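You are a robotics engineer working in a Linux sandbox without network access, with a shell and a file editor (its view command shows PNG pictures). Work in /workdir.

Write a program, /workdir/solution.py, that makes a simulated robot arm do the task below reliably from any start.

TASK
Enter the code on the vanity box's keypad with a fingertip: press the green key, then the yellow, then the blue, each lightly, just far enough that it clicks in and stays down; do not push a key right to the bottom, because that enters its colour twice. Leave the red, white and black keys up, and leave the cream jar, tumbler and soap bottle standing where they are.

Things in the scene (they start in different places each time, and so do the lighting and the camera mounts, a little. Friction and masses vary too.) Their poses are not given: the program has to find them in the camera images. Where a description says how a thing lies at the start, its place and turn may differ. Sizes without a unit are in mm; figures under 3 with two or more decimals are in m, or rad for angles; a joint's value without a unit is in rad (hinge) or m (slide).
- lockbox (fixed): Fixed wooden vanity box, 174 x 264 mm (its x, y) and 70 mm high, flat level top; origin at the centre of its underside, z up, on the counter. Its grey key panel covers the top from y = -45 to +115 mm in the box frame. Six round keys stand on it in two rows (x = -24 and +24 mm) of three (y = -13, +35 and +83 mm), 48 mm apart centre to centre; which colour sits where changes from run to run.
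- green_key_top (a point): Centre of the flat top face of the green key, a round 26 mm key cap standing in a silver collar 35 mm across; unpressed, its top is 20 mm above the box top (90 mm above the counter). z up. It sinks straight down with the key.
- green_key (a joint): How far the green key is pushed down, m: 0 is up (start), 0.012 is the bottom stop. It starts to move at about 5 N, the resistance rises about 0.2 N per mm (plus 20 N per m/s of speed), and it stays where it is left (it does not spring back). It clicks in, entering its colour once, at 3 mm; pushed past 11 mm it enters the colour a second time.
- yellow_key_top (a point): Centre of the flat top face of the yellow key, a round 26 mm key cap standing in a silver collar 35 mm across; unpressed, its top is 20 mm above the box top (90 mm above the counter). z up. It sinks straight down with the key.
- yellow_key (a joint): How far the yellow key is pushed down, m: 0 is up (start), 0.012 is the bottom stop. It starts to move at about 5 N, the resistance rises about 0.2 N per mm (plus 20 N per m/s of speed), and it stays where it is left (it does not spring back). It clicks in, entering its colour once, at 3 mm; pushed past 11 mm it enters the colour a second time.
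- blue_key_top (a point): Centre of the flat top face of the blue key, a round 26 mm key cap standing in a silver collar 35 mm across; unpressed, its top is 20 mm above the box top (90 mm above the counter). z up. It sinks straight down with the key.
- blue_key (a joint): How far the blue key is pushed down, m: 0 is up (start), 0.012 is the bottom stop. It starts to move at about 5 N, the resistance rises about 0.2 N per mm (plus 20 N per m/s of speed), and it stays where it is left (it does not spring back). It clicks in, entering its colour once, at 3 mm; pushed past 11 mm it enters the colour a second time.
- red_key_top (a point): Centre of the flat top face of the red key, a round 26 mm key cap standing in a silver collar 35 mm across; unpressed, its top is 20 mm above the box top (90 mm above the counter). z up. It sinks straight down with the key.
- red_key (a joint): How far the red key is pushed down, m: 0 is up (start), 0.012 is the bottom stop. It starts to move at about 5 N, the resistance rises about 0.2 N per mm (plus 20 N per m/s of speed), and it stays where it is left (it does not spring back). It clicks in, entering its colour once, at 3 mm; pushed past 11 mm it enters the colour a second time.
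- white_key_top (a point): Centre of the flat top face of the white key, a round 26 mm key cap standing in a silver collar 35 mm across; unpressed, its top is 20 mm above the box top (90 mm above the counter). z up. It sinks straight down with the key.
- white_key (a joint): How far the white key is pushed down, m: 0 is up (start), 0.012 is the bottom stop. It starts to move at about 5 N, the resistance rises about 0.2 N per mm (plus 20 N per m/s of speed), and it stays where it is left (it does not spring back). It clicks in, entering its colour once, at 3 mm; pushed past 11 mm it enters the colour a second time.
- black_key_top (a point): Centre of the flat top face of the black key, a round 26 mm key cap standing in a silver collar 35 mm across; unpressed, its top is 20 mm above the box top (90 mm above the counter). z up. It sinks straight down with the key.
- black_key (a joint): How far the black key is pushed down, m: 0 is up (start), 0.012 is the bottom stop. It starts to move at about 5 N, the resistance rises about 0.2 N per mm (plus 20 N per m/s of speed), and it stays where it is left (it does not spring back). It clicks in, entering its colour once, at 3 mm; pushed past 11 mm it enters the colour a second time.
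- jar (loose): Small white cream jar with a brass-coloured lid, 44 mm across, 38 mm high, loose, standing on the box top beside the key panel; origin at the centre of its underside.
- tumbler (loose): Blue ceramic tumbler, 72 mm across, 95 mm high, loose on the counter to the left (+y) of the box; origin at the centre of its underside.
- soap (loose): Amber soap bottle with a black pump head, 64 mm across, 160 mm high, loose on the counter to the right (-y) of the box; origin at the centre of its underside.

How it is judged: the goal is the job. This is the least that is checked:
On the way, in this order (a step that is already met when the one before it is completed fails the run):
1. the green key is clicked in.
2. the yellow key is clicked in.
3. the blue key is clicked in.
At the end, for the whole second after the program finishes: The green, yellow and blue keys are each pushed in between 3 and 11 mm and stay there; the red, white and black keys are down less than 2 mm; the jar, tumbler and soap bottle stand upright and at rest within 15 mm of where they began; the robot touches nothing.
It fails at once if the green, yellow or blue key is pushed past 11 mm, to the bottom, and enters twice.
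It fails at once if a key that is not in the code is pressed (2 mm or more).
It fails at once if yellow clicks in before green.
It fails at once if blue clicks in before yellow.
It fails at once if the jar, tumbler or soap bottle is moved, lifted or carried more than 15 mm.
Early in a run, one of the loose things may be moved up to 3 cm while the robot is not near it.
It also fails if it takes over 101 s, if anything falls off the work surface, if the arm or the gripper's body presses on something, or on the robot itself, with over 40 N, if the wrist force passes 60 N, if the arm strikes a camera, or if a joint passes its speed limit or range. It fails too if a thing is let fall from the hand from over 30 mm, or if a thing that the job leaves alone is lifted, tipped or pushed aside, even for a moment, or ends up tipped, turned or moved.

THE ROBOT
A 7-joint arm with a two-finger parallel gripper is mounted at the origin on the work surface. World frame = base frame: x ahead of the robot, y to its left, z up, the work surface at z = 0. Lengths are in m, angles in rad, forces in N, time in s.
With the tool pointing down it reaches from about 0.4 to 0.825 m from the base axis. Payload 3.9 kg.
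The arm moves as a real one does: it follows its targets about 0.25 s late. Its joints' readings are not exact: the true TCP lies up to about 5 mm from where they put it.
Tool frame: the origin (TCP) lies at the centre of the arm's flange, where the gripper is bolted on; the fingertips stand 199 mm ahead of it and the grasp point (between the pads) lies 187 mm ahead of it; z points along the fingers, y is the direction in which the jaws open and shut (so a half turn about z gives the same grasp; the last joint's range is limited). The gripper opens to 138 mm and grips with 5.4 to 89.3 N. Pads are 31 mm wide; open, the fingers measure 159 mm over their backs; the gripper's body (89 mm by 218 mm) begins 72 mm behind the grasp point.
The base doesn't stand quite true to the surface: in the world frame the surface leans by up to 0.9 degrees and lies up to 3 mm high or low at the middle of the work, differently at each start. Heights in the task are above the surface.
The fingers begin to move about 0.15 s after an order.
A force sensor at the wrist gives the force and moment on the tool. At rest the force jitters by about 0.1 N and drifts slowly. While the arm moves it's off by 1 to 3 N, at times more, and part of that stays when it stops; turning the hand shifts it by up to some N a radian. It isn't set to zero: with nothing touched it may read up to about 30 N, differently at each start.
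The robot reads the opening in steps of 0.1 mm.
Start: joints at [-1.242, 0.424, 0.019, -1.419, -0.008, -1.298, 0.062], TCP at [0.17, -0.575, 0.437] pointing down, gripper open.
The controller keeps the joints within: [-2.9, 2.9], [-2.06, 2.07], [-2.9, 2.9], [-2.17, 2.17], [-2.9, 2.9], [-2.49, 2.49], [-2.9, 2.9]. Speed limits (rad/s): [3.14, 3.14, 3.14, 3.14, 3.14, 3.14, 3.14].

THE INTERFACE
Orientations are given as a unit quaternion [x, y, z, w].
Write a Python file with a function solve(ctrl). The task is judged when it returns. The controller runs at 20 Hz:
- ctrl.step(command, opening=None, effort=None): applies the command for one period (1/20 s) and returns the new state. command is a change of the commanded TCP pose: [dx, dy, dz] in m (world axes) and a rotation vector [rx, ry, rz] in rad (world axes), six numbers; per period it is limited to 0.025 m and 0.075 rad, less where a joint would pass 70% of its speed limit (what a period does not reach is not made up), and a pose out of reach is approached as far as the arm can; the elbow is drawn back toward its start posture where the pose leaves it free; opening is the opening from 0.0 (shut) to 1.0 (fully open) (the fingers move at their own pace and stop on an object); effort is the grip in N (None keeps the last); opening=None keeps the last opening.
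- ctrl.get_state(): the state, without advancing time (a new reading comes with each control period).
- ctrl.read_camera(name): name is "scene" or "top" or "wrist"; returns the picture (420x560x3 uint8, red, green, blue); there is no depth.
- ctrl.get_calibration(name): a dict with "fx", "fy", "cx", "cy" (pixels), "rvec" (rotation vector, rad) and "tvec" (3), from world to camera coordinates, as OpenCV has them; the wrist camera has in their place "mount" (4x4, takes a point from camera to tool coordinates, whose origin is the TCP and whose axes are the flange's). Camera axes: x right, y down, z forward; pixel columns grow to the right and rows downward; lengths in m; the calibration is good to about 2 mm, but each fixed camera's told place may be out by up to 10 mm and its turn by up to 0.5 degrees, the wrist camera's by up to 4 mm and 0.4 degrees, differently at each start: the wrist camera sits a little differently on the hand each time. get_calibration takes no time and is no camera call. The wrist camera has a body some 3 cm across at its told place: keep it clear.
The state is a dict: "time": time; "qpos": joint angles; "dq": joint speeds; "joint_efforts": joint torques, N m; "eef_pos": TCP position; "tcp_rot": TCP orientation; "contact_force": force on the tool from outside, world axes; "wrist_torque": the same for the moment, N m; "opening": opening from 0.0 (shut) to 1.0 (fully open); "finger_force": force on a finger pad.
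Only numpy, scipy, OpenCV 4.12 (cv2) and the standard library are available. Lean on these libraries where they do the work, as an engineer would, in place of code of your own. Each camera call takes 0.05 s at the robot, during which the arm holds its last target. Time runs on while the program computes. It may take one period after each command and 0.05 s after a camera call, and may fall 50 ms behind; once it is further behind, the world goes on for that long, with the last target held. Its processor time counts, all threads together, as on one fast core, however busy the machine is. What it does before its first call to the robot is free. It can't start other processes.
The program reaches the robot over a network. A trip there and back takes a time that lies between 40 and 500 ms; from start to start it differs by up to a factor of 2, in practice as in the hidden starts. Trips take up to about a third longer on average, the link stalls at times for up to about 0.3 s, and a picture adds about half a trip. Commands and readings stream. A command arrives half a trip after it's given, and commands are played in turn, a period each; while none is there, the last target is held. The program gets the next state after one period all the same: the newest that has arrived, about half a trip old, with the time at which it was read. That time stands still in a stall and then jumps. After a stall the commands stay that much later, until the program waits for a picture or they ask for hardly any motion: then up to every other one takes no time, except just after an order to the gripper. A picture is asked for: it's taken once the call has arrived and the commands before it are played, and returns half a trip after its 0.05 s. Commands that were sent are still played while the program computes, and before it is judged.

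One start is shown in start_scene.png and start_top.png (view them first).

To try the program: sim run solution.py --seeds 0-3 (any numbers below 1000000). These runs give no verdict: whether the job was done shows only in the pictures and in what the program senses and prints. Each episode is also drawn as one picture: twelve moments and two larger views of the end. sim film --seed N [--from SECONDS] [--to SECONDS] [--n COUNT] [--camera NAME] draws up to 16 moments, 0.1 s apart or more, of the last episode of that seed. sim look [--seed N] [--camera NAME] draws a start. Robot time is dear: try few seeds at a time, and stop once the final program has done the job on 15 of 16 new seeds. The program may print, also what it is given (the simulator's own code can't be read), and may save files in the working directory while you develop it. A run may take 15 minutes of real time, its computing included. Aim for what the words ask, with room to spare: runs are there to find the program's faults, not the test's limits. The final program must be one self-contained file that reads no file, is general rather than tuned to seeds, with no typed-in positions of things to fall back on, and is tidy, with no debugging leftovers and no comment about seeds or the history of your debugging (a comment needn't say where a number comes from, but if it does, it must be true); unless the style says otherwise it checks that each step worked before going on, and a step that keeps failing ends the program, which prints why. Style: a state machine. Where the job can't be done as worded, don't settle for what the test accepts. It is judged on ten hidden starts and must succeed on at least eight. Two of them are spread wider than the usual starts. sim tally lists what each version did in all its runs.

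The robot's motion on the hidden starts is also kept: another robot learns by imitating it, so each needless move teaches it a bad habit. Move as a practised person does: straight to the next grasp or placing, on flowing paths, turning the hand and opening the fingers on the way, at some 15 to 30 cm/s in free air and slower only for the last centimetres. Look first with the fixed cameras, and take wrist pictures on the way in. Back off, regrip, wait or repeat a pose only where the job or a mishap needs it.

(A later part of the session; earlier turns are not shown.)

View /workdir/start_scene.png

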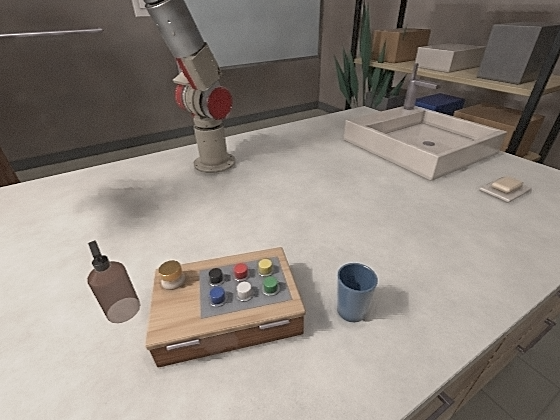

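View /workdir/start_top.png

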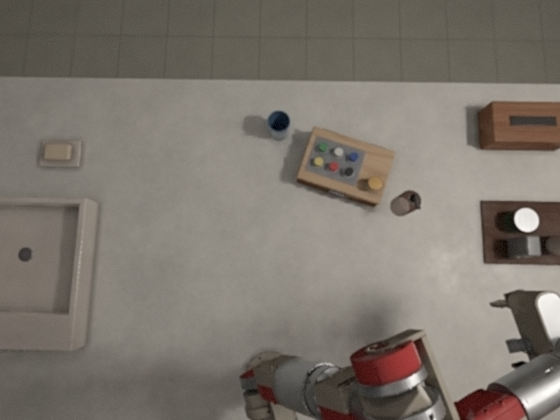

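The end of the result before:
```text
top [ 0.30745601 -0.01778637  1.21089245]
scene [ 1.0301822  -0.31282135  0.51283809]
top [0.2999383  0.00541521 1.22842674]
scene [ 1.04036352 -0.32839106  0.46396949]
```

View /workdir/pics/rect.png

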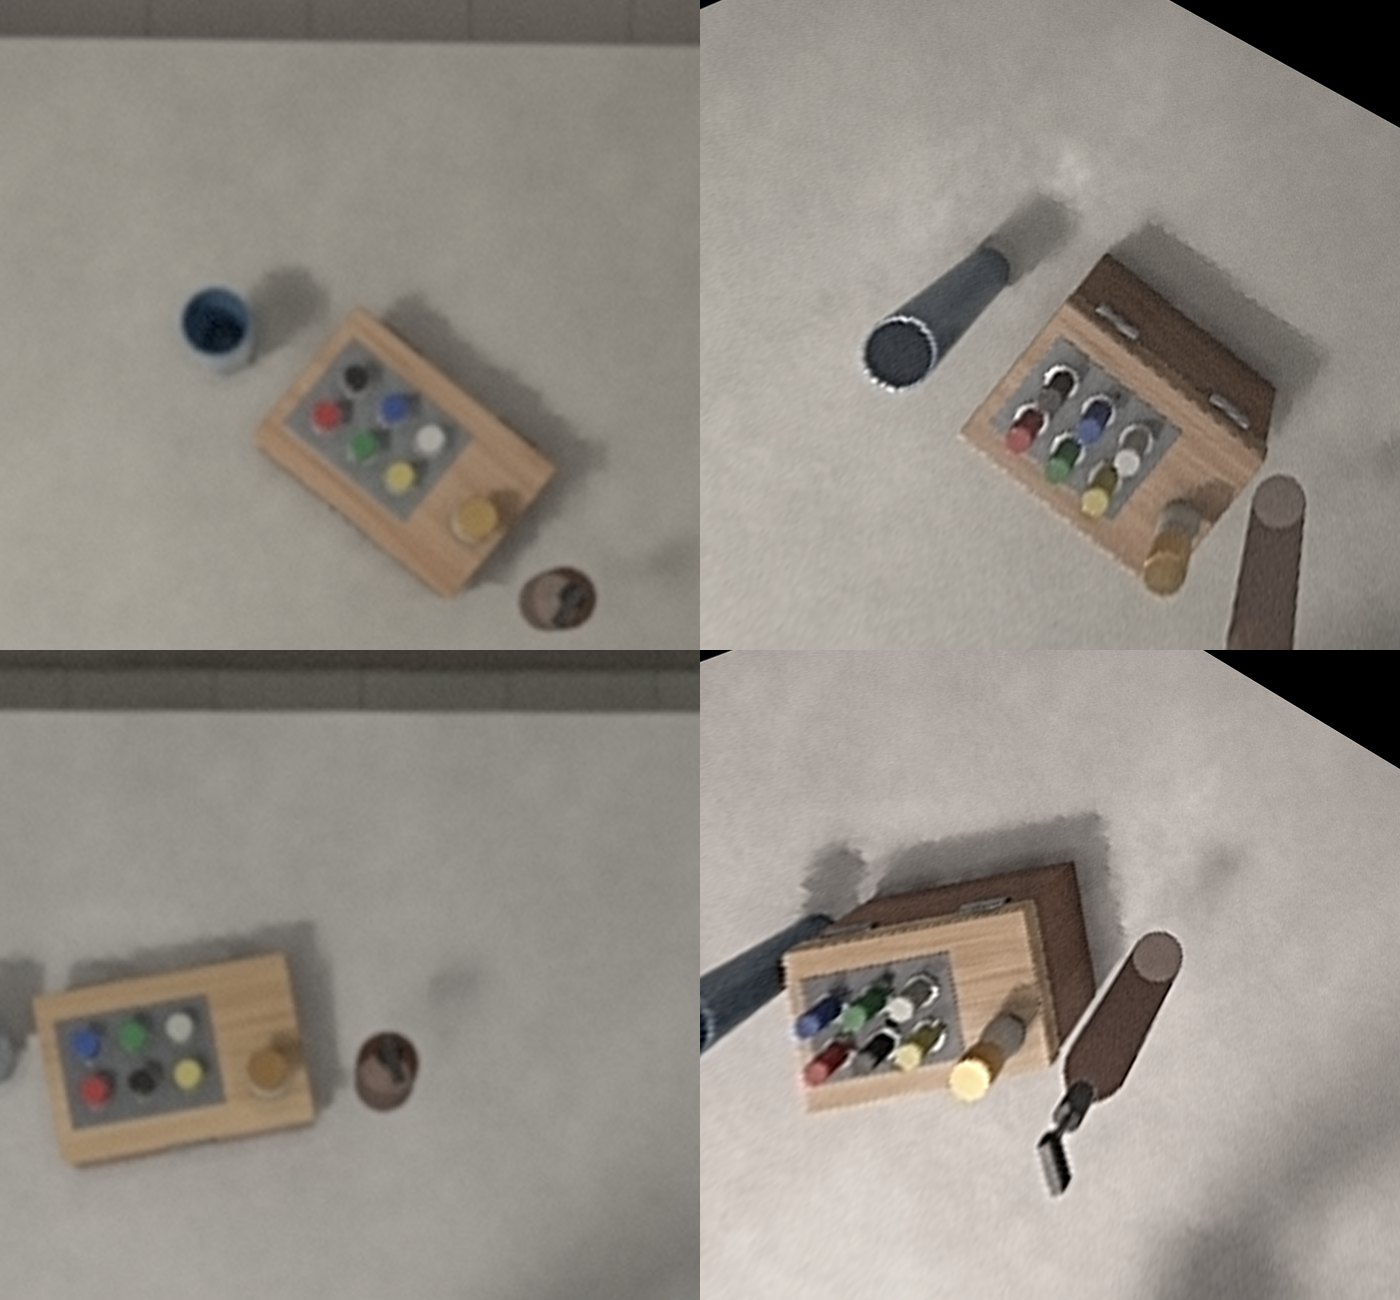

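```bash
cd /workdir; cat > det.py <<'E'
import numpy as np, cv2
from scipy.optimize import linear_sum_assignment
from scipy.ndimage import maximum_filter
COLOURS=("green","yellow","blue","red","white","black")
SLOTS=np.array([(x,y) for x in (-.024,.024) for y in (-.048,0,.048)])
def rot2(a): return np.array([[np.cos(a),-np.sin(a)],[np.sin(a),np.cos(a)]])
def plan_view(im,P,centre,half,res,z):
    n=(2*np.array(half)/res).astype(int)
    o=np.array(centre)-np.array(half)
    A=np.array([[res,0,o[0]],[0,res,o[1]],[0,0,z],[0,0,1]])
    return cv2.warpPerspective(im,P@A,tuple(n.tolist()),flags=cv2.WARP_INVERSE_MAP|cv2.INTER_LINEAR,borderMode=cv2.BORDER_REPLICATE),o
def maps(v,res):
    L=np.log(cv2.GaussianBlur(v.astype(np.float32),(0,0),.002/res)+10)
    k=int(.026/res); y,x=np.mgrid[-k:k+1,-k:k+1]; r=np.hypot(x,y)*res
    disc=(r<.011).astype(np.float32); ring=((r>.019)&(r<.026)).astype(np.float32)
    D=cv2.filter2D(L,-1,disc/disc.sum()-ring/ring.sum())
    r,g,b=cv2.split(D)
    lum=(r+g+b)/3; chroma=D.max(2)-D.min(2)
    return np.stack([g-np.maximum(r,b),np.minimum(r,g)-b-abs(r-g),b-np.maximum(r,g),r-np.maximum(g,b),lum-chroma,-lum-chroma])
def find(im,P,centre=(.6,0),half=(.35,.55),res=.003,z=.09):
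    v,o=plan_view(im,P,centre,half,res,z)
    M=maps(v,res)
    g=M[0]; pk=np.argwhere((g==maximum_filter(g,9))&(g>.05))
    pk=pk[np.argsort(-g[tuple(pk.T)])][:3,::-1]
    S=np.minimum(M,.3)
    best=(-9,)
    for p in pk:
        for a in np.radians(np.arange(0,180,2)):
            G=SLOTS@rot2(a).T/res
            for s in range(6):
                q=np.rint(p+G-G[s]).astype(int)
                if q.min()<0 or (q>=g.shape[::-1]).any(): continue
                C=S[:,q[:,1],q[:,0]]
                _,j=linear_sum_assignment(-C)
                sc=C[range(6),j].sum()
                if sc>best[0]: best=(sc,a,j,q,M[range(6),q[j,1],q[j,0]])
    sc,a,j,q,vals=best
    return sc,a,j,o+q[j]*res,vals
def fixedP(c):
    K=np.array([[c['fx'],0,c['cx']],[0,c['fy'],c['cy']],[0,0,1]])
    return K@np.c_[cv2.Rodrigues(c['rvec'])[0],c['tvec']]
if __name__=='__main__':
    import pickle,time
    np.set_printoptions(precision=3,suppress=True)
    P=fixedP(pickle.load(open('data/p0_0.pkl','rb'))['top'][1])
    for s in range(4,20):
        im=cv2.imread(f'looks/top_{s}.png')[...,::-1].copy()
        t=time.time(); sc,a,j,xy,vals=find(im,P)
        print(s,round(sc,2),round(np.degrees(a)),j,xy.mean(0),vals,round(time.time()-t,3))
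E
python3 det.py
```

```text
4 1.56 172 [3 1 2 4 0 5] [0.486 0.092] [0.204 0.186 0.274 0.466 0.374 0.426] 0.172
5 1.64 142 [4 2 5 0 3 1] [0.611 0.026] [0.235 0.209 0.312 0.445 0.539 0.445] 0.154
6 1.35 178 [5 3 1 2 0 4] [ 0.447 -0.09 ] [0.142 0.174 0.223 0.328 0.414 0.213] 0.139
7 1.59 168 [2 0 3 1 5 4] [0.479 0.111] [0.194 0.192 0.308 0.438 0.44  0.364] 0.125
8 1.58 4 [5 0 2 1 3 4] [0.52  0.096] [0.203 0.209 0.271 0.423 0.515 0.3  ] 0.124
9 1.56 18 [3 2 1 0 5 4] [ 0.503 -0.027] [0.22  0.17  0.274 0.424 0.461 0.425] 0.136
10 1.57 164 [1 0 4 5 2 3] [ 0.53 -0.13] [0.172 0.237 0.263 0.351 0.437 0.309] 0.128
11 1.59 128 [2 3 1 0 4 5] [ 0.501 -0.139] [0.204 0.21  0.273 0.299 0.329 0.418] 0.161
12 1.59 170 [2 3 5 1 4 0] [0.559 0.186] [0.206 0.227 0.255 0.383 0.404 0.419] 0.108
13 1.46 176 [4 3 5 1 0 2] [0.661 0.156] [0.171 0.15  0.24  0.364 0.317 0.407] 0.103
14 1.51 28 [0 2 4 1 5 3] [0.626 0.014] [0.186 0.165 0.257 0.427 0.422 0.412] 0.093
15 1.47 4 [0 4 1 3 2 5] [0.574 0.192] [0.151 0.185 0.252 0.287 0.304 0.295] 0.086
16 1.54 0 [4 3 0 2 1 5] [0.661 0.029] [0.158 0.207 0.276 0.409 0.437 0.38 ] 0.083
17 1.49 172 [2 0 4 5 3 1] [ 0.514 -0.142] [0.19  0.155 0.244 0.413 0.327 0.322] 0.088
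18 1.63 132 [4 2 1 0 5 3] [ 0.527 -0.022] [0.223 0.207 0.342 0.395 0.456 0.424] 0.087
19 1.41 128 [1 3 5 0 4 2] [0.575 0.027] [0.156 0.12  0.238 0.33  0.339 0.325] 0.093
```

```bash
cd /workdir; python3 - <<'E'
src=open('det.py').read().split("if __name__")[0]
src+='''
import pickle,os
from scipy.spatial.transform import Rotation as Ro
def solve(ctrl):
    log=[];pics=[]
    im=ctrl.read_camera('top'); cal=ctrl.get_calibration('top'); wc=ctrl.get_calibration('wrist')
    sc,a,j,xy,vals=find(im,fixedP(cal)); a=(a+np.pi/2)%np.pi-np.pi/2
    s=ctrl.get_state()
    st={'p':s['eef_pos'].copy(),'R':Ro.from_quat(s['tcp_rot'])}
    def step(p,R,tag):
        s=ctrl.step(np.r_[p-st['p'],(R*st['R'].inv()).as_rotvec()],opening=0.0,effort=20)
        st['p']=p;st['R']=R; log.append((tag,p.copy(),R.as_quat(),s)); return s
    def move(p,R,T,tag):
        p0,R0=st['p'],st['R']; rv=(R*R0.inv()).as_rotvec(); n=int(T*20)
        for i in range(1,n+1):
            u=i/n; u=u**3*(10-15*u+6*u*u)
            step(p0+u*(p-p0),Ro.from_rotvec(u*rv)*R0,tag)
    def hold(n,tag):
        for i in range(n): step(st['p'],st['R'],tag)
    def pic(tag):
        s0=ctrl.get_state(); im=ctrl.read_camera('wrist'); s=ctrl.get_state(); pics.append((tag,im,s0,s)); return im,s
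    Rd=Ro.from_euler('z',a)*Ro.from_euler('x',np.pi)
    c=xy.mean(0)-.03*np.array([np.cos(a),np.sin(a)])
    move(np.r_[c,.199+.2],Rd,4,'fly'); pic('moving'); hold(15,'h'); im,s=pic('hover')
    T=np.eye(4);T[:3,:3]=Ro.from_quat(s['tcp_rot']).as_matrix();T[:3,3]=s['eef_pos']
    K=np.array([[wc['fx'],0,wc['cx']],[0,wc['fy'],wc['cy']],[0,0,1]])
    P=K@np.linalg.inv(T@wc['mount'])[:3]
    r=find(im,P,xy.mean(0),(.11,.11),.002); print(xy,r, s['eef_pos']-st['p'])
    g=r[3][0]
    off=st['p']-s['eef_pos']
    move(np.r_[g,.199+.11]+off,Rd,1.2,'to'); hold(20,'h'); pic('above')
    f0=np.mean([l[3]['contact_force'] for l in log[-5:]],0)
    for i in range(120):
        s=step(st['p']-[0,0,.0003],Rd,'down')
        if s['contact_force'][2]-f0[2]>3: break
    for i in range(10): step(st['p']-[0,0,.0003],Rd,'more')
    hold(30,'hold'); pic('pressed')
    move(st['p']+[0,0,.02],Rd,.6,'up'); hold(15,'h')
    move(np.r_[c,.199+.2],Rd,1.2,'back'); hold(15,'h'); pic('after')
    k=len([f for f in os.listdir('data') if f.startswith('p1_')])
    pickle.dump((log,pics,wc),open(f'data/p1_{k}.pkl','wb'))
'''
open('probe1.py','w').write(src)
E
sim run probe1.py --seeds 0
cat > v1.py <<'E'
import pickle,cv2,numpy as np,sys
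np.set_printoptions(precision=2,suppress=True,linewidth=200)
from scipy.spatial.transform import Rotation as Ro
log,pics,wc=pickle.load(open(f'data/p1_{sys.argv[1]}.pkl','rb'))
for t,im,s0,s in pics: print(t,s0['time'],s['time'],s0['eef_pos']*1e3,s['eef_pos']*1e3)
ims=[p[1] for p in pics[1:]]
cv2.imwrite('pics/w.png',cv2.resize(np.vstack([np.hstack(ims[:2]),np.hstack(ims[2:4])]),None,fx=1.6,fy=1.6,interpolation=cv2.INTER_CUBIC)[...,::-1])
for i,(tag,p,q,s) in enumerate(log):
    if i%3==0 or tag in('more',): print(i,tag,round(s['time'],2),p*1e3,(s['eef_pos']-p)*1e3,round(s['eef_pos'][2]*1e3-199,2),s['contact_force'],np.degrees((Ro.from_quat(s['tcp_rot'])*Ro.from_quat(q).inv()).as_rotvec()),round(s['opening'],3))
E
python3 v1.py 0
```

View /workdir/pics/w.png

```text
seed 0: ran (20.45 s, 0.07 s of it while the program computed)
  peaks (forces smoothed over 0.04 s; joint_speed as a share of its limit): {'wrist_N': 5.03, 'joint_speed': 0.18}
  printed:
    [[ 0.505 -0.013]
     [ 0.475 -0.052]
     [ 0.544 -0.043]
     [ 0.535  0.026]
     [ 0.514 -0.079]
     [ 0.571 -0.004]] (np.float32(1.8), np.float64(2.3736477827122884), array([4, 5, 1, 3, 2, 0]), array([[ 0.498 , -0.0095],
           [ 0.464 , -0.0435],
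           [ 0.532 , -0.0435],
           [ 0.532 ,  0.0245],
           [ 0.5   , -0.0775],
           [ 0.566 , -0.0075]]), array([0.32233015, 0.33096   , 0.35767356, 0.55029625, 0.38678637,
           0.3951372 ], dtype=float32)) [-0.00635828 -0.00129459  0.00899652]
seed 0 drawn, picture: /workdir/pics/film_3_0.png
1 run
moving 4.4667 5.025 [485.05 -22.48 409.11] [493.83 -11.14 408.04]
hover 5.7667 6.3333 [494.01 -10.38 408.  ] [494.   -10.32 408.  ]
above 8.525 9.075 [497.34  -9.59 308.57] [496.94  -9.59 308.11]
pressed 14.525 15.1083 [497.89  -9.49 285.1 ] [497.8   -9.5  284.91]
after 18.4083 18.9833 [493.83 -10.62 407.49] [493.97 -10.47 407.99]
0 fly 0.51 [ 176.09 -574.15  428.22] [ 0.11  0.   -0.84] 228.38 [  6.96  13.75 -25.59] [0.08 0.01 0.  ] 1.0
3 fly 0.65 [ 176.46 -573.51  428.19] [-0.3  -0.63 -0.74] 228.45 [  7.14  14.02 -25.34] [ 0.08  0.01 -0.04] 1.0
6 fly 0.8 [ 177.98 -570.86  428.05] [-1.82 -3.25 -0.61] 228.44 [  6.94  14.43 -25.43] [ 0.09  0.01 -0.2 ] 1.0
9 fly 0.95 [ 181.29 -565.09  427.75] [-5.12 -9.05 -0.28] 228.48 [  7.24  13.44 -25.26] [ 0.09  0.01 -0.56] 0.997
12 fly 1.12 [ 186.82 -555.44  427.25] [-10.65 -18.7    0.35] 228.61 [  7.2   13.95 -24.93] [ 0.09  0.01 -1.16] 0.738
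15 fly 1.26 [ 194.86 -541.43  426.53] [-19.56 -32.46   2.63] 230.16 [  7.39  13.53 -24.89] [-0.06  0.07 -2.06] 0.459
18 fly 1.41 [ 205.52 -522.87  425.57] [-32.54 -49.25   9.64] 236.21 [  7.23  13.7  -24.39] [-0.64  0.06 -3.38] 0.163
21 fly 1.55 [ 218.76 -499.78  424.38] [-46.93 -66.92  12.05] 237.43 [  6.94  13.79 -24.43] [-0.74  0.06 -4.89] 0.01
24 fly 1.72 [ 234.45 -472.44  422.96] [-54.69 -81.94  13.35] 237.31 [  7.21  14.03 -24.79] [-0.79  0.11 -5.74] 0.003
27 fly 1.86 [ 252.34 -441.26  421.35] [-62.65 -98.28  14.45] 236.8 [  8.07  12.74 -24.71] [-0.77  0.1  -6.64] 0.003
30 fly 2.02 [ 272.09 -406.84  419.57] [ -71.63 -112.83   15.25] 235.82 [  6.76  13.3  -24.49] [-0.75  0.07 -7.63] 0.003
33 fly 2.16 [ 293.3  -369.89  417.66] [ -79.15 -127.38   16.1 ] 234.76 [  6.38  13.65 -25.1 ] [-0.72  0.01 -8.47] 0.003
36 fly 2.31 [ 315.5  -331.19  415.66] [ -85.3  -138.57   16.92] 233.58 [  6.77  14.45 -23.2 ] [-0.73 -0.02 -9.16] 0.003
39 fly 2.46 [ 338.22 -291.6   413.61] [ -89.75 -146.92   17.57] 232.18 [  6.35  13.65 -25.2 ] [-0.72 -0.08 -9.67] 0.003
42 fly 2.61 [ 360.94 -252.01  411.56] [ -92.43 -152.14   18.02] 230.59 [  6.46  13.05 -24.97] [-0.72 -0.14 -9.99] 0.003
45 fly 2.74 [ 383.14 -213.31  409.56] [ -95.7  -158.25   18.44] 229.01 [  7.2   15.15 -26.23] [ -0.71  -0.2  -10.36] 0.003
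48 fly 2.92 [ 404.35 -176.35  407.65] [ -90.99 -150.48   18.14] 226.79 [  8.    13.71 -24.89] [-0.71 -0.27 -9.87] 0.003
51 fly 3.06 [ 424.1  -141.93  405.87] [ -89.09 -147.57   18.04] 224.91 [  7.1   13.82 -23.12] [-0.71 -0.32 -9.63] 0.003
54 fly 3.21 [ 441.99 -110.76  404.26] [ -83.45 -138.09   17.64] 222.9 [  5.92  12.51 -24.47] [-0.72 -0.37 -8.87] 0.003
57 fly 3.36 [457.68 -83.41 402.85] [ -76.73 -125.8    17.09] 220.94 [  6.08  12.   -25.08] [-0.71 -0.42 -7.97] 0.003
60 fly 3.51 [470.92 -60.33 401.65] [ -70.15 -112.17   17.51] 220.16 [  7.57  14.23 -25.45] [-0.79 -0.57 -7.14] 0.003
63 fly 3.66 [481.58 -41.76 400.69] [-64.34 -96.    16.23] 217.93 [  5.62  13.37 -25.28] [-0.83 -0.48 -6.17] 0.003
66 fly 3.82 [489.62 -27.75 399.97] [-56.93 -77.51  13.85] 214.82 [  7.48  13.73 -24.59] [-0.81  0.08 -5.04] 0.003
69 fly 3.97 [495.15 -18.1  399.47] [-47.62 -60.74  13.08] 213.55 [  5.94  13.84 -25.09] [-0.86  0.   -3.98] 0.003
72 fly 4.1 [498.46 -12.34 399.17] [-39.44 -46.48  12.38] 212.55 [  6.6   13.24 -24.56] [-0.88 -0.16 -3.09] 0.003
75 fly 4.27 [499.98  -9.68 399.03] [-27.82 -29.77  11.62] 211.65 [  6.57  12.8  -24.25] [-0.87 -0.35 -2.07] 0.003
78 fly 4.42 [500.35  -9.04 399.  ] [-17.95 -16.81  10.44] 210.44 [  5.28  14.58 -24.56] [-0.75 -0.53 -1.23] 0.003
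81 h 5.12 [500.36  -9.03 399.  ] [-6.42 -1.77  9.04] 209.04 [  5.56  13.46 -24.78] [-0.86 -0.4  -0.53] 0.003
84 h 5.27 [500.36  -9.03 399.  ] [-6.37 -1.55  9.02] 209.02 [  5.92  13.21 -24.45] [-0.83 -0.4  -0.51] 0.003
87 h 5.42 [500.36  -9.03 399.  ] [-6.36 -1.44  9.01] 209.01 [  5.81  13.42 -24.55] [-0.81 -0.4  -0.5 ] 0.003
90 h 5.57 [500.36  -9.03 399.  ] [-6.35 -1.4   9.02] 209.02 [  5.82  13.31 -24.49] [-0.8 -0.4 -0.5] 0.003
93 h 5.72 [500.36  -9.03 399.  ] [-6.35 -1.37  9.01] 209.01 [  5.93  13.31 -24.47] [-0.8  -0.39 -0.49] 0.003
96 to 6.42 [500.38  -9.03 398.5 ] [-6.38 -1.31  9.49] 208.99 [  5.84  13.41 -24.68] [-0.79 -0.39 -0.49] 0.003
99 to 6.58 [500.62  -8.98 392.61] [-6.62 -1.37 15.39] 209.0 [  5.92  13.44 -24.49] [-0.79 -0.39 -0.49] 0.003
102 to 6.72 [501.2   -8.86 378.22] [-7.2  -1.51 29.78] 209.0 [  5.98  13.44 -24.5 ] [-0.79 -0.39 -0.49] 0.003
105 to 6.88 [502.05  -8.68 357.2 ] [-8.11 -1.7  50.58] 208.78 [  6.08  13.65 -24.15] [-0.8  -0.36 -0.49] 0.003
108 to 7.03 [502.97  -8.49 334.32] [-8.58 -1.91 71.62] 206.94 [  6.    13.05 -24.41] [-0.81 -0.29 -0.5 ] 0.003
111 to 7.17 [503.75  -8.33 315.07] [-6.83 -1.88 84.71] 200.79 [  5.97  14.11 -23.1 ] [-0.77 -0.82 -0.5 ] 0.003
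114 to 7.33 [504.22  -8.23 303.52] [-7.66 -1.82 78.25] 182.77 [  6.32  13.1  -24.36] [-0.76 -0.57 -0.48] 0.003
117 to 7.47 [504.36  -8.21 300.07] [-8.03 -1.67 61.97] 163.04 [  5.66  14.2  -24.22] [-0.75 -0.19 -0.44] 0.003
120 h 7.62 [504.36  -8.21 300.  ] [-7.2  -1.37 42.32] 143.33 [  6.11  13.68 -25.2 ] [-0.7  -0.17 -0.46] 0.003
123 h 7.76 [504.36  -8.21 300.  ] [-6.63 -1.19 25.96] 126.97 [  5.92  14.09 -24.29] [-0.69 -0.22 -0.5 ] 0.003
126 h 7.92 [504.36  -8.21 300.  ] [-6.4  -1.26 14.61] 115.62 [  6.07  14.37 -24.47] [-0.75 -0.3  -0.53] 0.003
129 h 8.08 [504.36  -8.21 300.  ] [-6.25 -1.52 10.84] 111.85 [  6.3   14.03 -24.43] [-0.87 -0.38 -0.47] 0.003
132 h 8.23 [504.36  -8.21 300.  ] [-6.3  -1.43  9.68] 110.68 [  6.12  13.7  -24.09] [-0.84 -0.4  -0.47] 0.003
135 h 8.38 [504.36  -8.21 300.  ] [-6.63 -1.4   9.03] 110.03 [  5.82  13.5  -23.99] [-0.82 -0.36 -0.48] 0.003
138 h 8.53 [504.36  -8.21 300.  ] [-7.02 -1.38  8.56] 109.57 [  5.99  13.75 -24.33] [-0.81 -0.3  -0.48] 0.003
141 down 9.22 [504.36  -8.21 299.1 ] [-6.79 -1.32  9.5 ] 109.6 [  5.79  13.23 -24.52] [-0.79 -0.35 -0.49] 0.003
144 down 9.38 [504.36  -8.21 298.2 ] [-6.49 -1.34 10.64] 109.85 [  6.09  13.63 -24.38] [-0.79 -0.39 -0.49] 0.003
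147 down 9.53 [504.36  -8.21 297.3 ] [-6.38 -1.34 11.62] 109.92 [  6.12  13.48 -24.51] [-0.79 -0.41 -0.49] 0.003
150 down 9.68 [504.36  -8.21 296.4 ] [-6.46 -1.35 12.18] 109.58 [  6.03  13.1  -24.16] [-0.79 -0.36 -0.49] 0.003
153 down 9.83 [504.36  -8.21 295.5 ] [-6.4  -1.33 12.38] 108.88 [  6.04  13.31 -24.23] [-0.79 -0.37 -0.49] 0.003
156 down 9.98 [504.36  -8.21 294.6 ] [-6.32 -1.32 12.54] 108.15 [  5.74  13.27 -24.26] [-0.79 -0.39 -0.49] 0.003
159 down 10.13 [504.36  -8.21 293.7 ] [-6.23 -1.3  12.64] 107.34 [  6.22  13.61 -24.42] [-0.79 -0.41 -0.49] 0.003
162 down 10.28 [504.36  -8.21 292.8 ] [-6.14 -1.3  12.72] 106.53 [  6.08  13.25 -24.34] [-0.79 -0.42 -0.49] 0.003
165 down 10.43 [504.36  -8.21 291.9 ] [-6.04 -1.31 12.85] 105.75 [  6.21  13.53 -24.19] [-0.79 -0.44 -0.49] 0.003
168 down 10.58 [504.36  -8.21 291.  ] [-5.91 -1.3  12.91] 104.91 [  6.02  13.6  -24.2 ] [-0.79 -0.46 -0.49] 0.003
171 down 10.72 [504.36  -8.21 290.1 ] [-5.79 -1.29 13.06] 104.17 [  6.19  13.46 -24.08] [-0.79 -0.48 -0.49] 0.003
174 down 10.88 [504.36  -8.21 289.2 ] [-5.65 -1.29 13.17] 103.37 [  5.89  13.61 -24.05] [-0.79 -0.5  -0.49] 0.003
177 down 11.03 [504.36  -8.21 288.3 ] [-5.5  -1.28 13.28] 102.58 [  6.12  13.56 -24.3 ] [-0.78 -0.52 -0.49] 0.003
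180 down 11.18 [504.36  -8.21 287.4 ] [-5.33 -1.27 13.41] 101.81 [  5.59  13.6  -24.7 ] [-0.78 -0.54 -0.49] 0.003
183 down 11.32 [504.36  -8.21 286.5 ] [-5.16 -1.27 13.54] 101.04 [  5.44  13.4  -24.73] [-0.78 -0.56 -0.49] 0.003
186 down 11.48 [504.36  -8.21 285.6 ] [-5.3  -1.26 13.26] 99.86 [  5.9   13.65 -25.12] [-0.78 -0.59 -0.49] 0.003
189 down 11.62 [504.36  -8.21 284.7 ] [-5.98 -1.32 12.85] 98.56 [  5.82  13.64 -24.18] [-0.79 -0.46 -0.49] 0.003
192 down 11.78 [504.36  -8.21 283.8 ] [-6.18 -1.32 12.72] 97.52 [  6.17  13.51 -24.27] [-0.79 -0.43 -0.49] 0.003
195 down 11.93 [504.36  -8.21 282.9 ] [-6.28 -1.32 12.66] 96.56 [  6.55  13.5  -24.4 ] [-0.79 -0.41 -0.49] 0.003
198 down 12.07 [504.36  -8.21 282.  ] [-6.32 -1.33 12.63] 95.64 [  6.42  13.71 -24.68] [-0.79 -0.4  -0.49] 0.003
201 down 12.22 [504.36  -8.21 281.1 ] [-6.34 -1.32 12.62] 94.73 [  6.2   13.71 -24.46] [-0.79 -0.4  -0.49] 0.003
204 down 12.38 [504.36  -8.21 280.2 ] [-6.35 -1.33 12.62] 93.82 [  5.9   13.95 -24.47] [-0.79 -0.4  -0.49] 0.003
207 down 12.53 [504.36  -8.21 279.3 ] [-6.29 -1.32 13.07] 93.38 [  5.91  14.44 -20.2 ] [-0.8  -0.38 -0.48] 0.003
208 more 12.57 [504.36  -8.21 279.  ] [-6.3  -1.3  13.33] 93.33 [  5.35  14.39 -19.49] [-0.8  -0.38 -0.48] 0.003
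209 more 12.62 [504.36  -8.21 278.7 ] [-6.28 -1.3  13.36] 93.06 [  5.    14.24 -19.42] [-0.79 -0.38 -0.47] 0.003
210 more 12.68 [504.36  -8.21 278.4 ] [-6.24 -1.31 13.35] 92.75 [  4.65  14.1  -19.27] [-0.79 -0.38 -0.35] 0.003
211 more 12.72 [504.36  -8.21 278.1 ] [-6.31 -1.29 13.17] 92.28 [  5.17  14.18 -19.07] [-0.79 -0.4  -0.22] 0.003
212 more 12.77 [504.36  -8.21 277.8 ] [-6.33 -1.3  13.1 ] 91.9 [  5.31  14.36 -19.12] [-0.79 -0.41 -0.22] 0.003
213 more 12.82 [504.36  -8.21 277.5 ] [-6.34 -1.29 12.95] 91.45 [  5.58  14.33 -19.07] [-0.79 -0.41 -0.23] 0.003
214 more 12.87 [504.36  -8.21 277.2 ] [-6.33 -1.29 12.95] 91.15 [  5.42  14.14 -18.93] [-0.79 -0.41 -0.26] 0.003
215 more 12.93 [504.36  -8.21 276.9 ] [-6.33 -1.29 12.83] 90.74 [  5.52  13.89 -18.94] [-0.79 -0.41 -0.31] 0.003
216 more 12.98 [504.36  -8.21 276.6 ] [-6.34 -1.29 12.73] 90.33 [  5.53  13.81 -18.62] [-0.79 -0.4  -0.35] 0.003
217 more 13.03 [504.36  -8.21 276.3 ] [-6.33 -1.29 12.7 ] 90.01 [  5.6   13.9  -18.59] [-0.79 -0.4  -0.37] 0.003
219 hold 13.12 [504.36  -8.21 276.3 ] [-6.33 -1.29 12.11] 89.42 [  5.44  14.11 -18.31] [-0.79 -0.4  -0.41] 0.003
222 hold 13.28 [504.36  -8.21 276.3 ] [-6.33 -1.29 11.13] 88.43 [  5.22  13.85 -18.67] [-0.79 -0.4  -0.46] 0.003
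225 hold 13.43 [504.36  -8.21 276.3 ] [-6.34 -1.29 10.27] 87.57 [  4.97  14.41 -18.04] [-0.79 -0.4  -0.5 ] 0.003
228 hold 13.57 [504.36  -8.21 276.3 ] [-6.34 -1.29  9.49] 86.8 [  4.93  14.28 -18.29] [-0.79 -0.4  -0.54] 0.003
231 hold 13.72 [504.36  -8.21 276.3 ] [-6.34 -1.29  9.17] 86.47 [  4.89  14.21 -18.22] [-0.79 -0.4  -0.52] 0.003
234 hold 13.86 [504.36  -8.21 276.3 ] [-6.35 -1.28  9.05] 86.36 [  5.13  14.27 -18.16] [-0.79 -0.4  -0.5 ] 0.003
237 hold 14.03 [504.36  -8.21 276.3 ] [-6.38 -1.29  8.97] 86.27 [  5.37  14.52 -18.07] [-0.79 -0.41 -0.5 ] 0.003
240 hold 14.18 [504.36  -8.21 276.3 ] [-6.4  -1.28  8.93] 86.23 [  5.74  14.51 -18.05] [-0.79 -0.41 -0.49] 0.003
243 hold 14.32 [504.36  -8.21 276.3 ] [-6.42 -1.29  8.89] 86.19 [  6.01  14.57 -18.1 ] [-0.79 -0.42 -0.49] 0.003
246 hold 14.47 [504.36  -8.21 276.3 ] [-6.45 -1.29  8.83] 86.13 [  5.99  14.5  -18.02] [-0.79 -0.43 -0.49] 0.003
249 up 15.21 [504.36  -8.21 277.01] [-6.56 -1.3   7.89] 85.9 [  5.91  14.67 -18.08] [-0.79 -0.46 -0.49] 0.003
252 up 15.36 [504.36  -8.21 283.24] [-6.56 -1.3   1.66] 85.9 [  5.97  14.68 -18.04] [-0.79 -0.46 -0.49] 0.003
255 up 15.51 [504.36  -8.21 292.11] [-6.56 -1.3  -7.21] 85.9 [  6.17  14.68 -18.31] [-0.79 -0.45 -0.49] 0.003
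258 up 15.67 [504.36  -8.21 296.2 ] [ -6.6   -1.32 -11.28] 85.92 [  8.33  14.73 -19.76] [-0.79 -0.43 -0.93] 0.003
261 h 15.8 [504.36  -8.21 296.3 ] [ -7.23  -1.61 -11.18] 86.12 [  6.82  13.86 -23.79] [-0.84 -0.04 -0.73] 0.003
264 h 15.96 [504.36  -8.21 296.3 ] [-8.39 -1.81 -6.54] 90.77 [  5.73  14.04 -24.96] [-0.86  0.6  -0.66] 0.003
267 h 16.11 [504.36  -8.21 296.3 ] [-5.91 -1.43  2.35] 99.65 [  6.86  13.63 -23.69] [-0.79 -0.35 -0.58] 0.003
270 h 16.27 [504.36  -8.21 296.3 ] [-6.33 -1.36  6.82] 104.12 [  6.1   13.31 -24.19] [-0.78 -0.37 -0.55] 0.003
273 h 16.4 [504.36  -8.21 296.3 ] [-6.39 -1.32  8.19] 105.49 [  5.43  13.37 -24.29] [-0.78 -0.39 -0.52] 0.003
276 back 16.57 [504.34  -8.21 296.83] [-6.37 -1.32  8.24] 106.06 [  6.09  13.77 -24.53] [-0.79 -0.39 -0.5 ] 0.003
279 back 16.71 [504.1   -8.26 302.93] [-6.12 -1.3   2.29] 106.22 [  6.02  13.86 -24.57] [-0.8  -0.39 -0.49] 0.003
282 back 16.86 [503.52  -8.38 317.86] [ -5.52  -1.2  -12.57] 106.29 [  6.06  13.72 -24.61] [-0.81 -0.4  -0.48] 0.003
285 back 17.0 [502.67  -8.55 339.67] [ -4.67  -1.04 -34.29] 106.38 [  6.08  13.55 -24.65] [-0.81 -0.39 -0.47] 0.003
288 back 17.16 [501.75  -8.74 363.4 ] [ -3.89  -0.87 -55.7 ] 108.7 [  5.89  14.04 -24.54] [-0.81 -0.36 -0.48] 0.003
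291 back 17.31 [500.97  -8.9  383.37] [ -3.44  -0.69 -67.39] 116.98 [  5.18  13.59 -25.21] [-0.78 -0.35 -0.48] 0.003
294 back 17.46 [500.5   -9.   395.35] [ -3.47  -0.55 -63.72] 132.63 [  5.91  13.46 -25.71] [-0.71 -0.38 -0.49] 0.003
297 back 17.61 [500.36  -9.03 398.93] [ -4.06  -0.46 -46.5 ] 153.43 [  6.37  14.76 -25.29] [-0.61 -0.42 -0.52] 0.003
300 h 17.75 [500.36  -9.03 399.  ] [ -4.86  -0.7  -26.  ] 174.0 [  5.67  13.67 -24.44] [-0.62 -0.46 -0.52] 0.003
303 h 17.9 [500.36  -9.03 399.  ] [-5.69 -1.04 -7.94] 192.06 [  6.39  14.43 -24.56] [-0.66 -0.49 -0.52] 0.003
306 h 18.06 [500.36  -9.03 399.  ] [-6.25 -1.38  3.13] 203.13 [  6.    13.86 -23.99] [-0.74 -0.45 -0.53] 0.003
309 h 18.22 [500.36  -9.03 399.  ] [-6.49 -1.53  7.18] 207.18 [  5.65  13.15 -24.66] [-0.78 -0.39 -0.53] 0.003
312 h 18.36 [500.36  -9.03 399.  ] [-6.53 -1.58  8.3 ] 208.3 [  6.06  13.26 -24.42] [-0.8  -0.37 -0.53] 0.003
```

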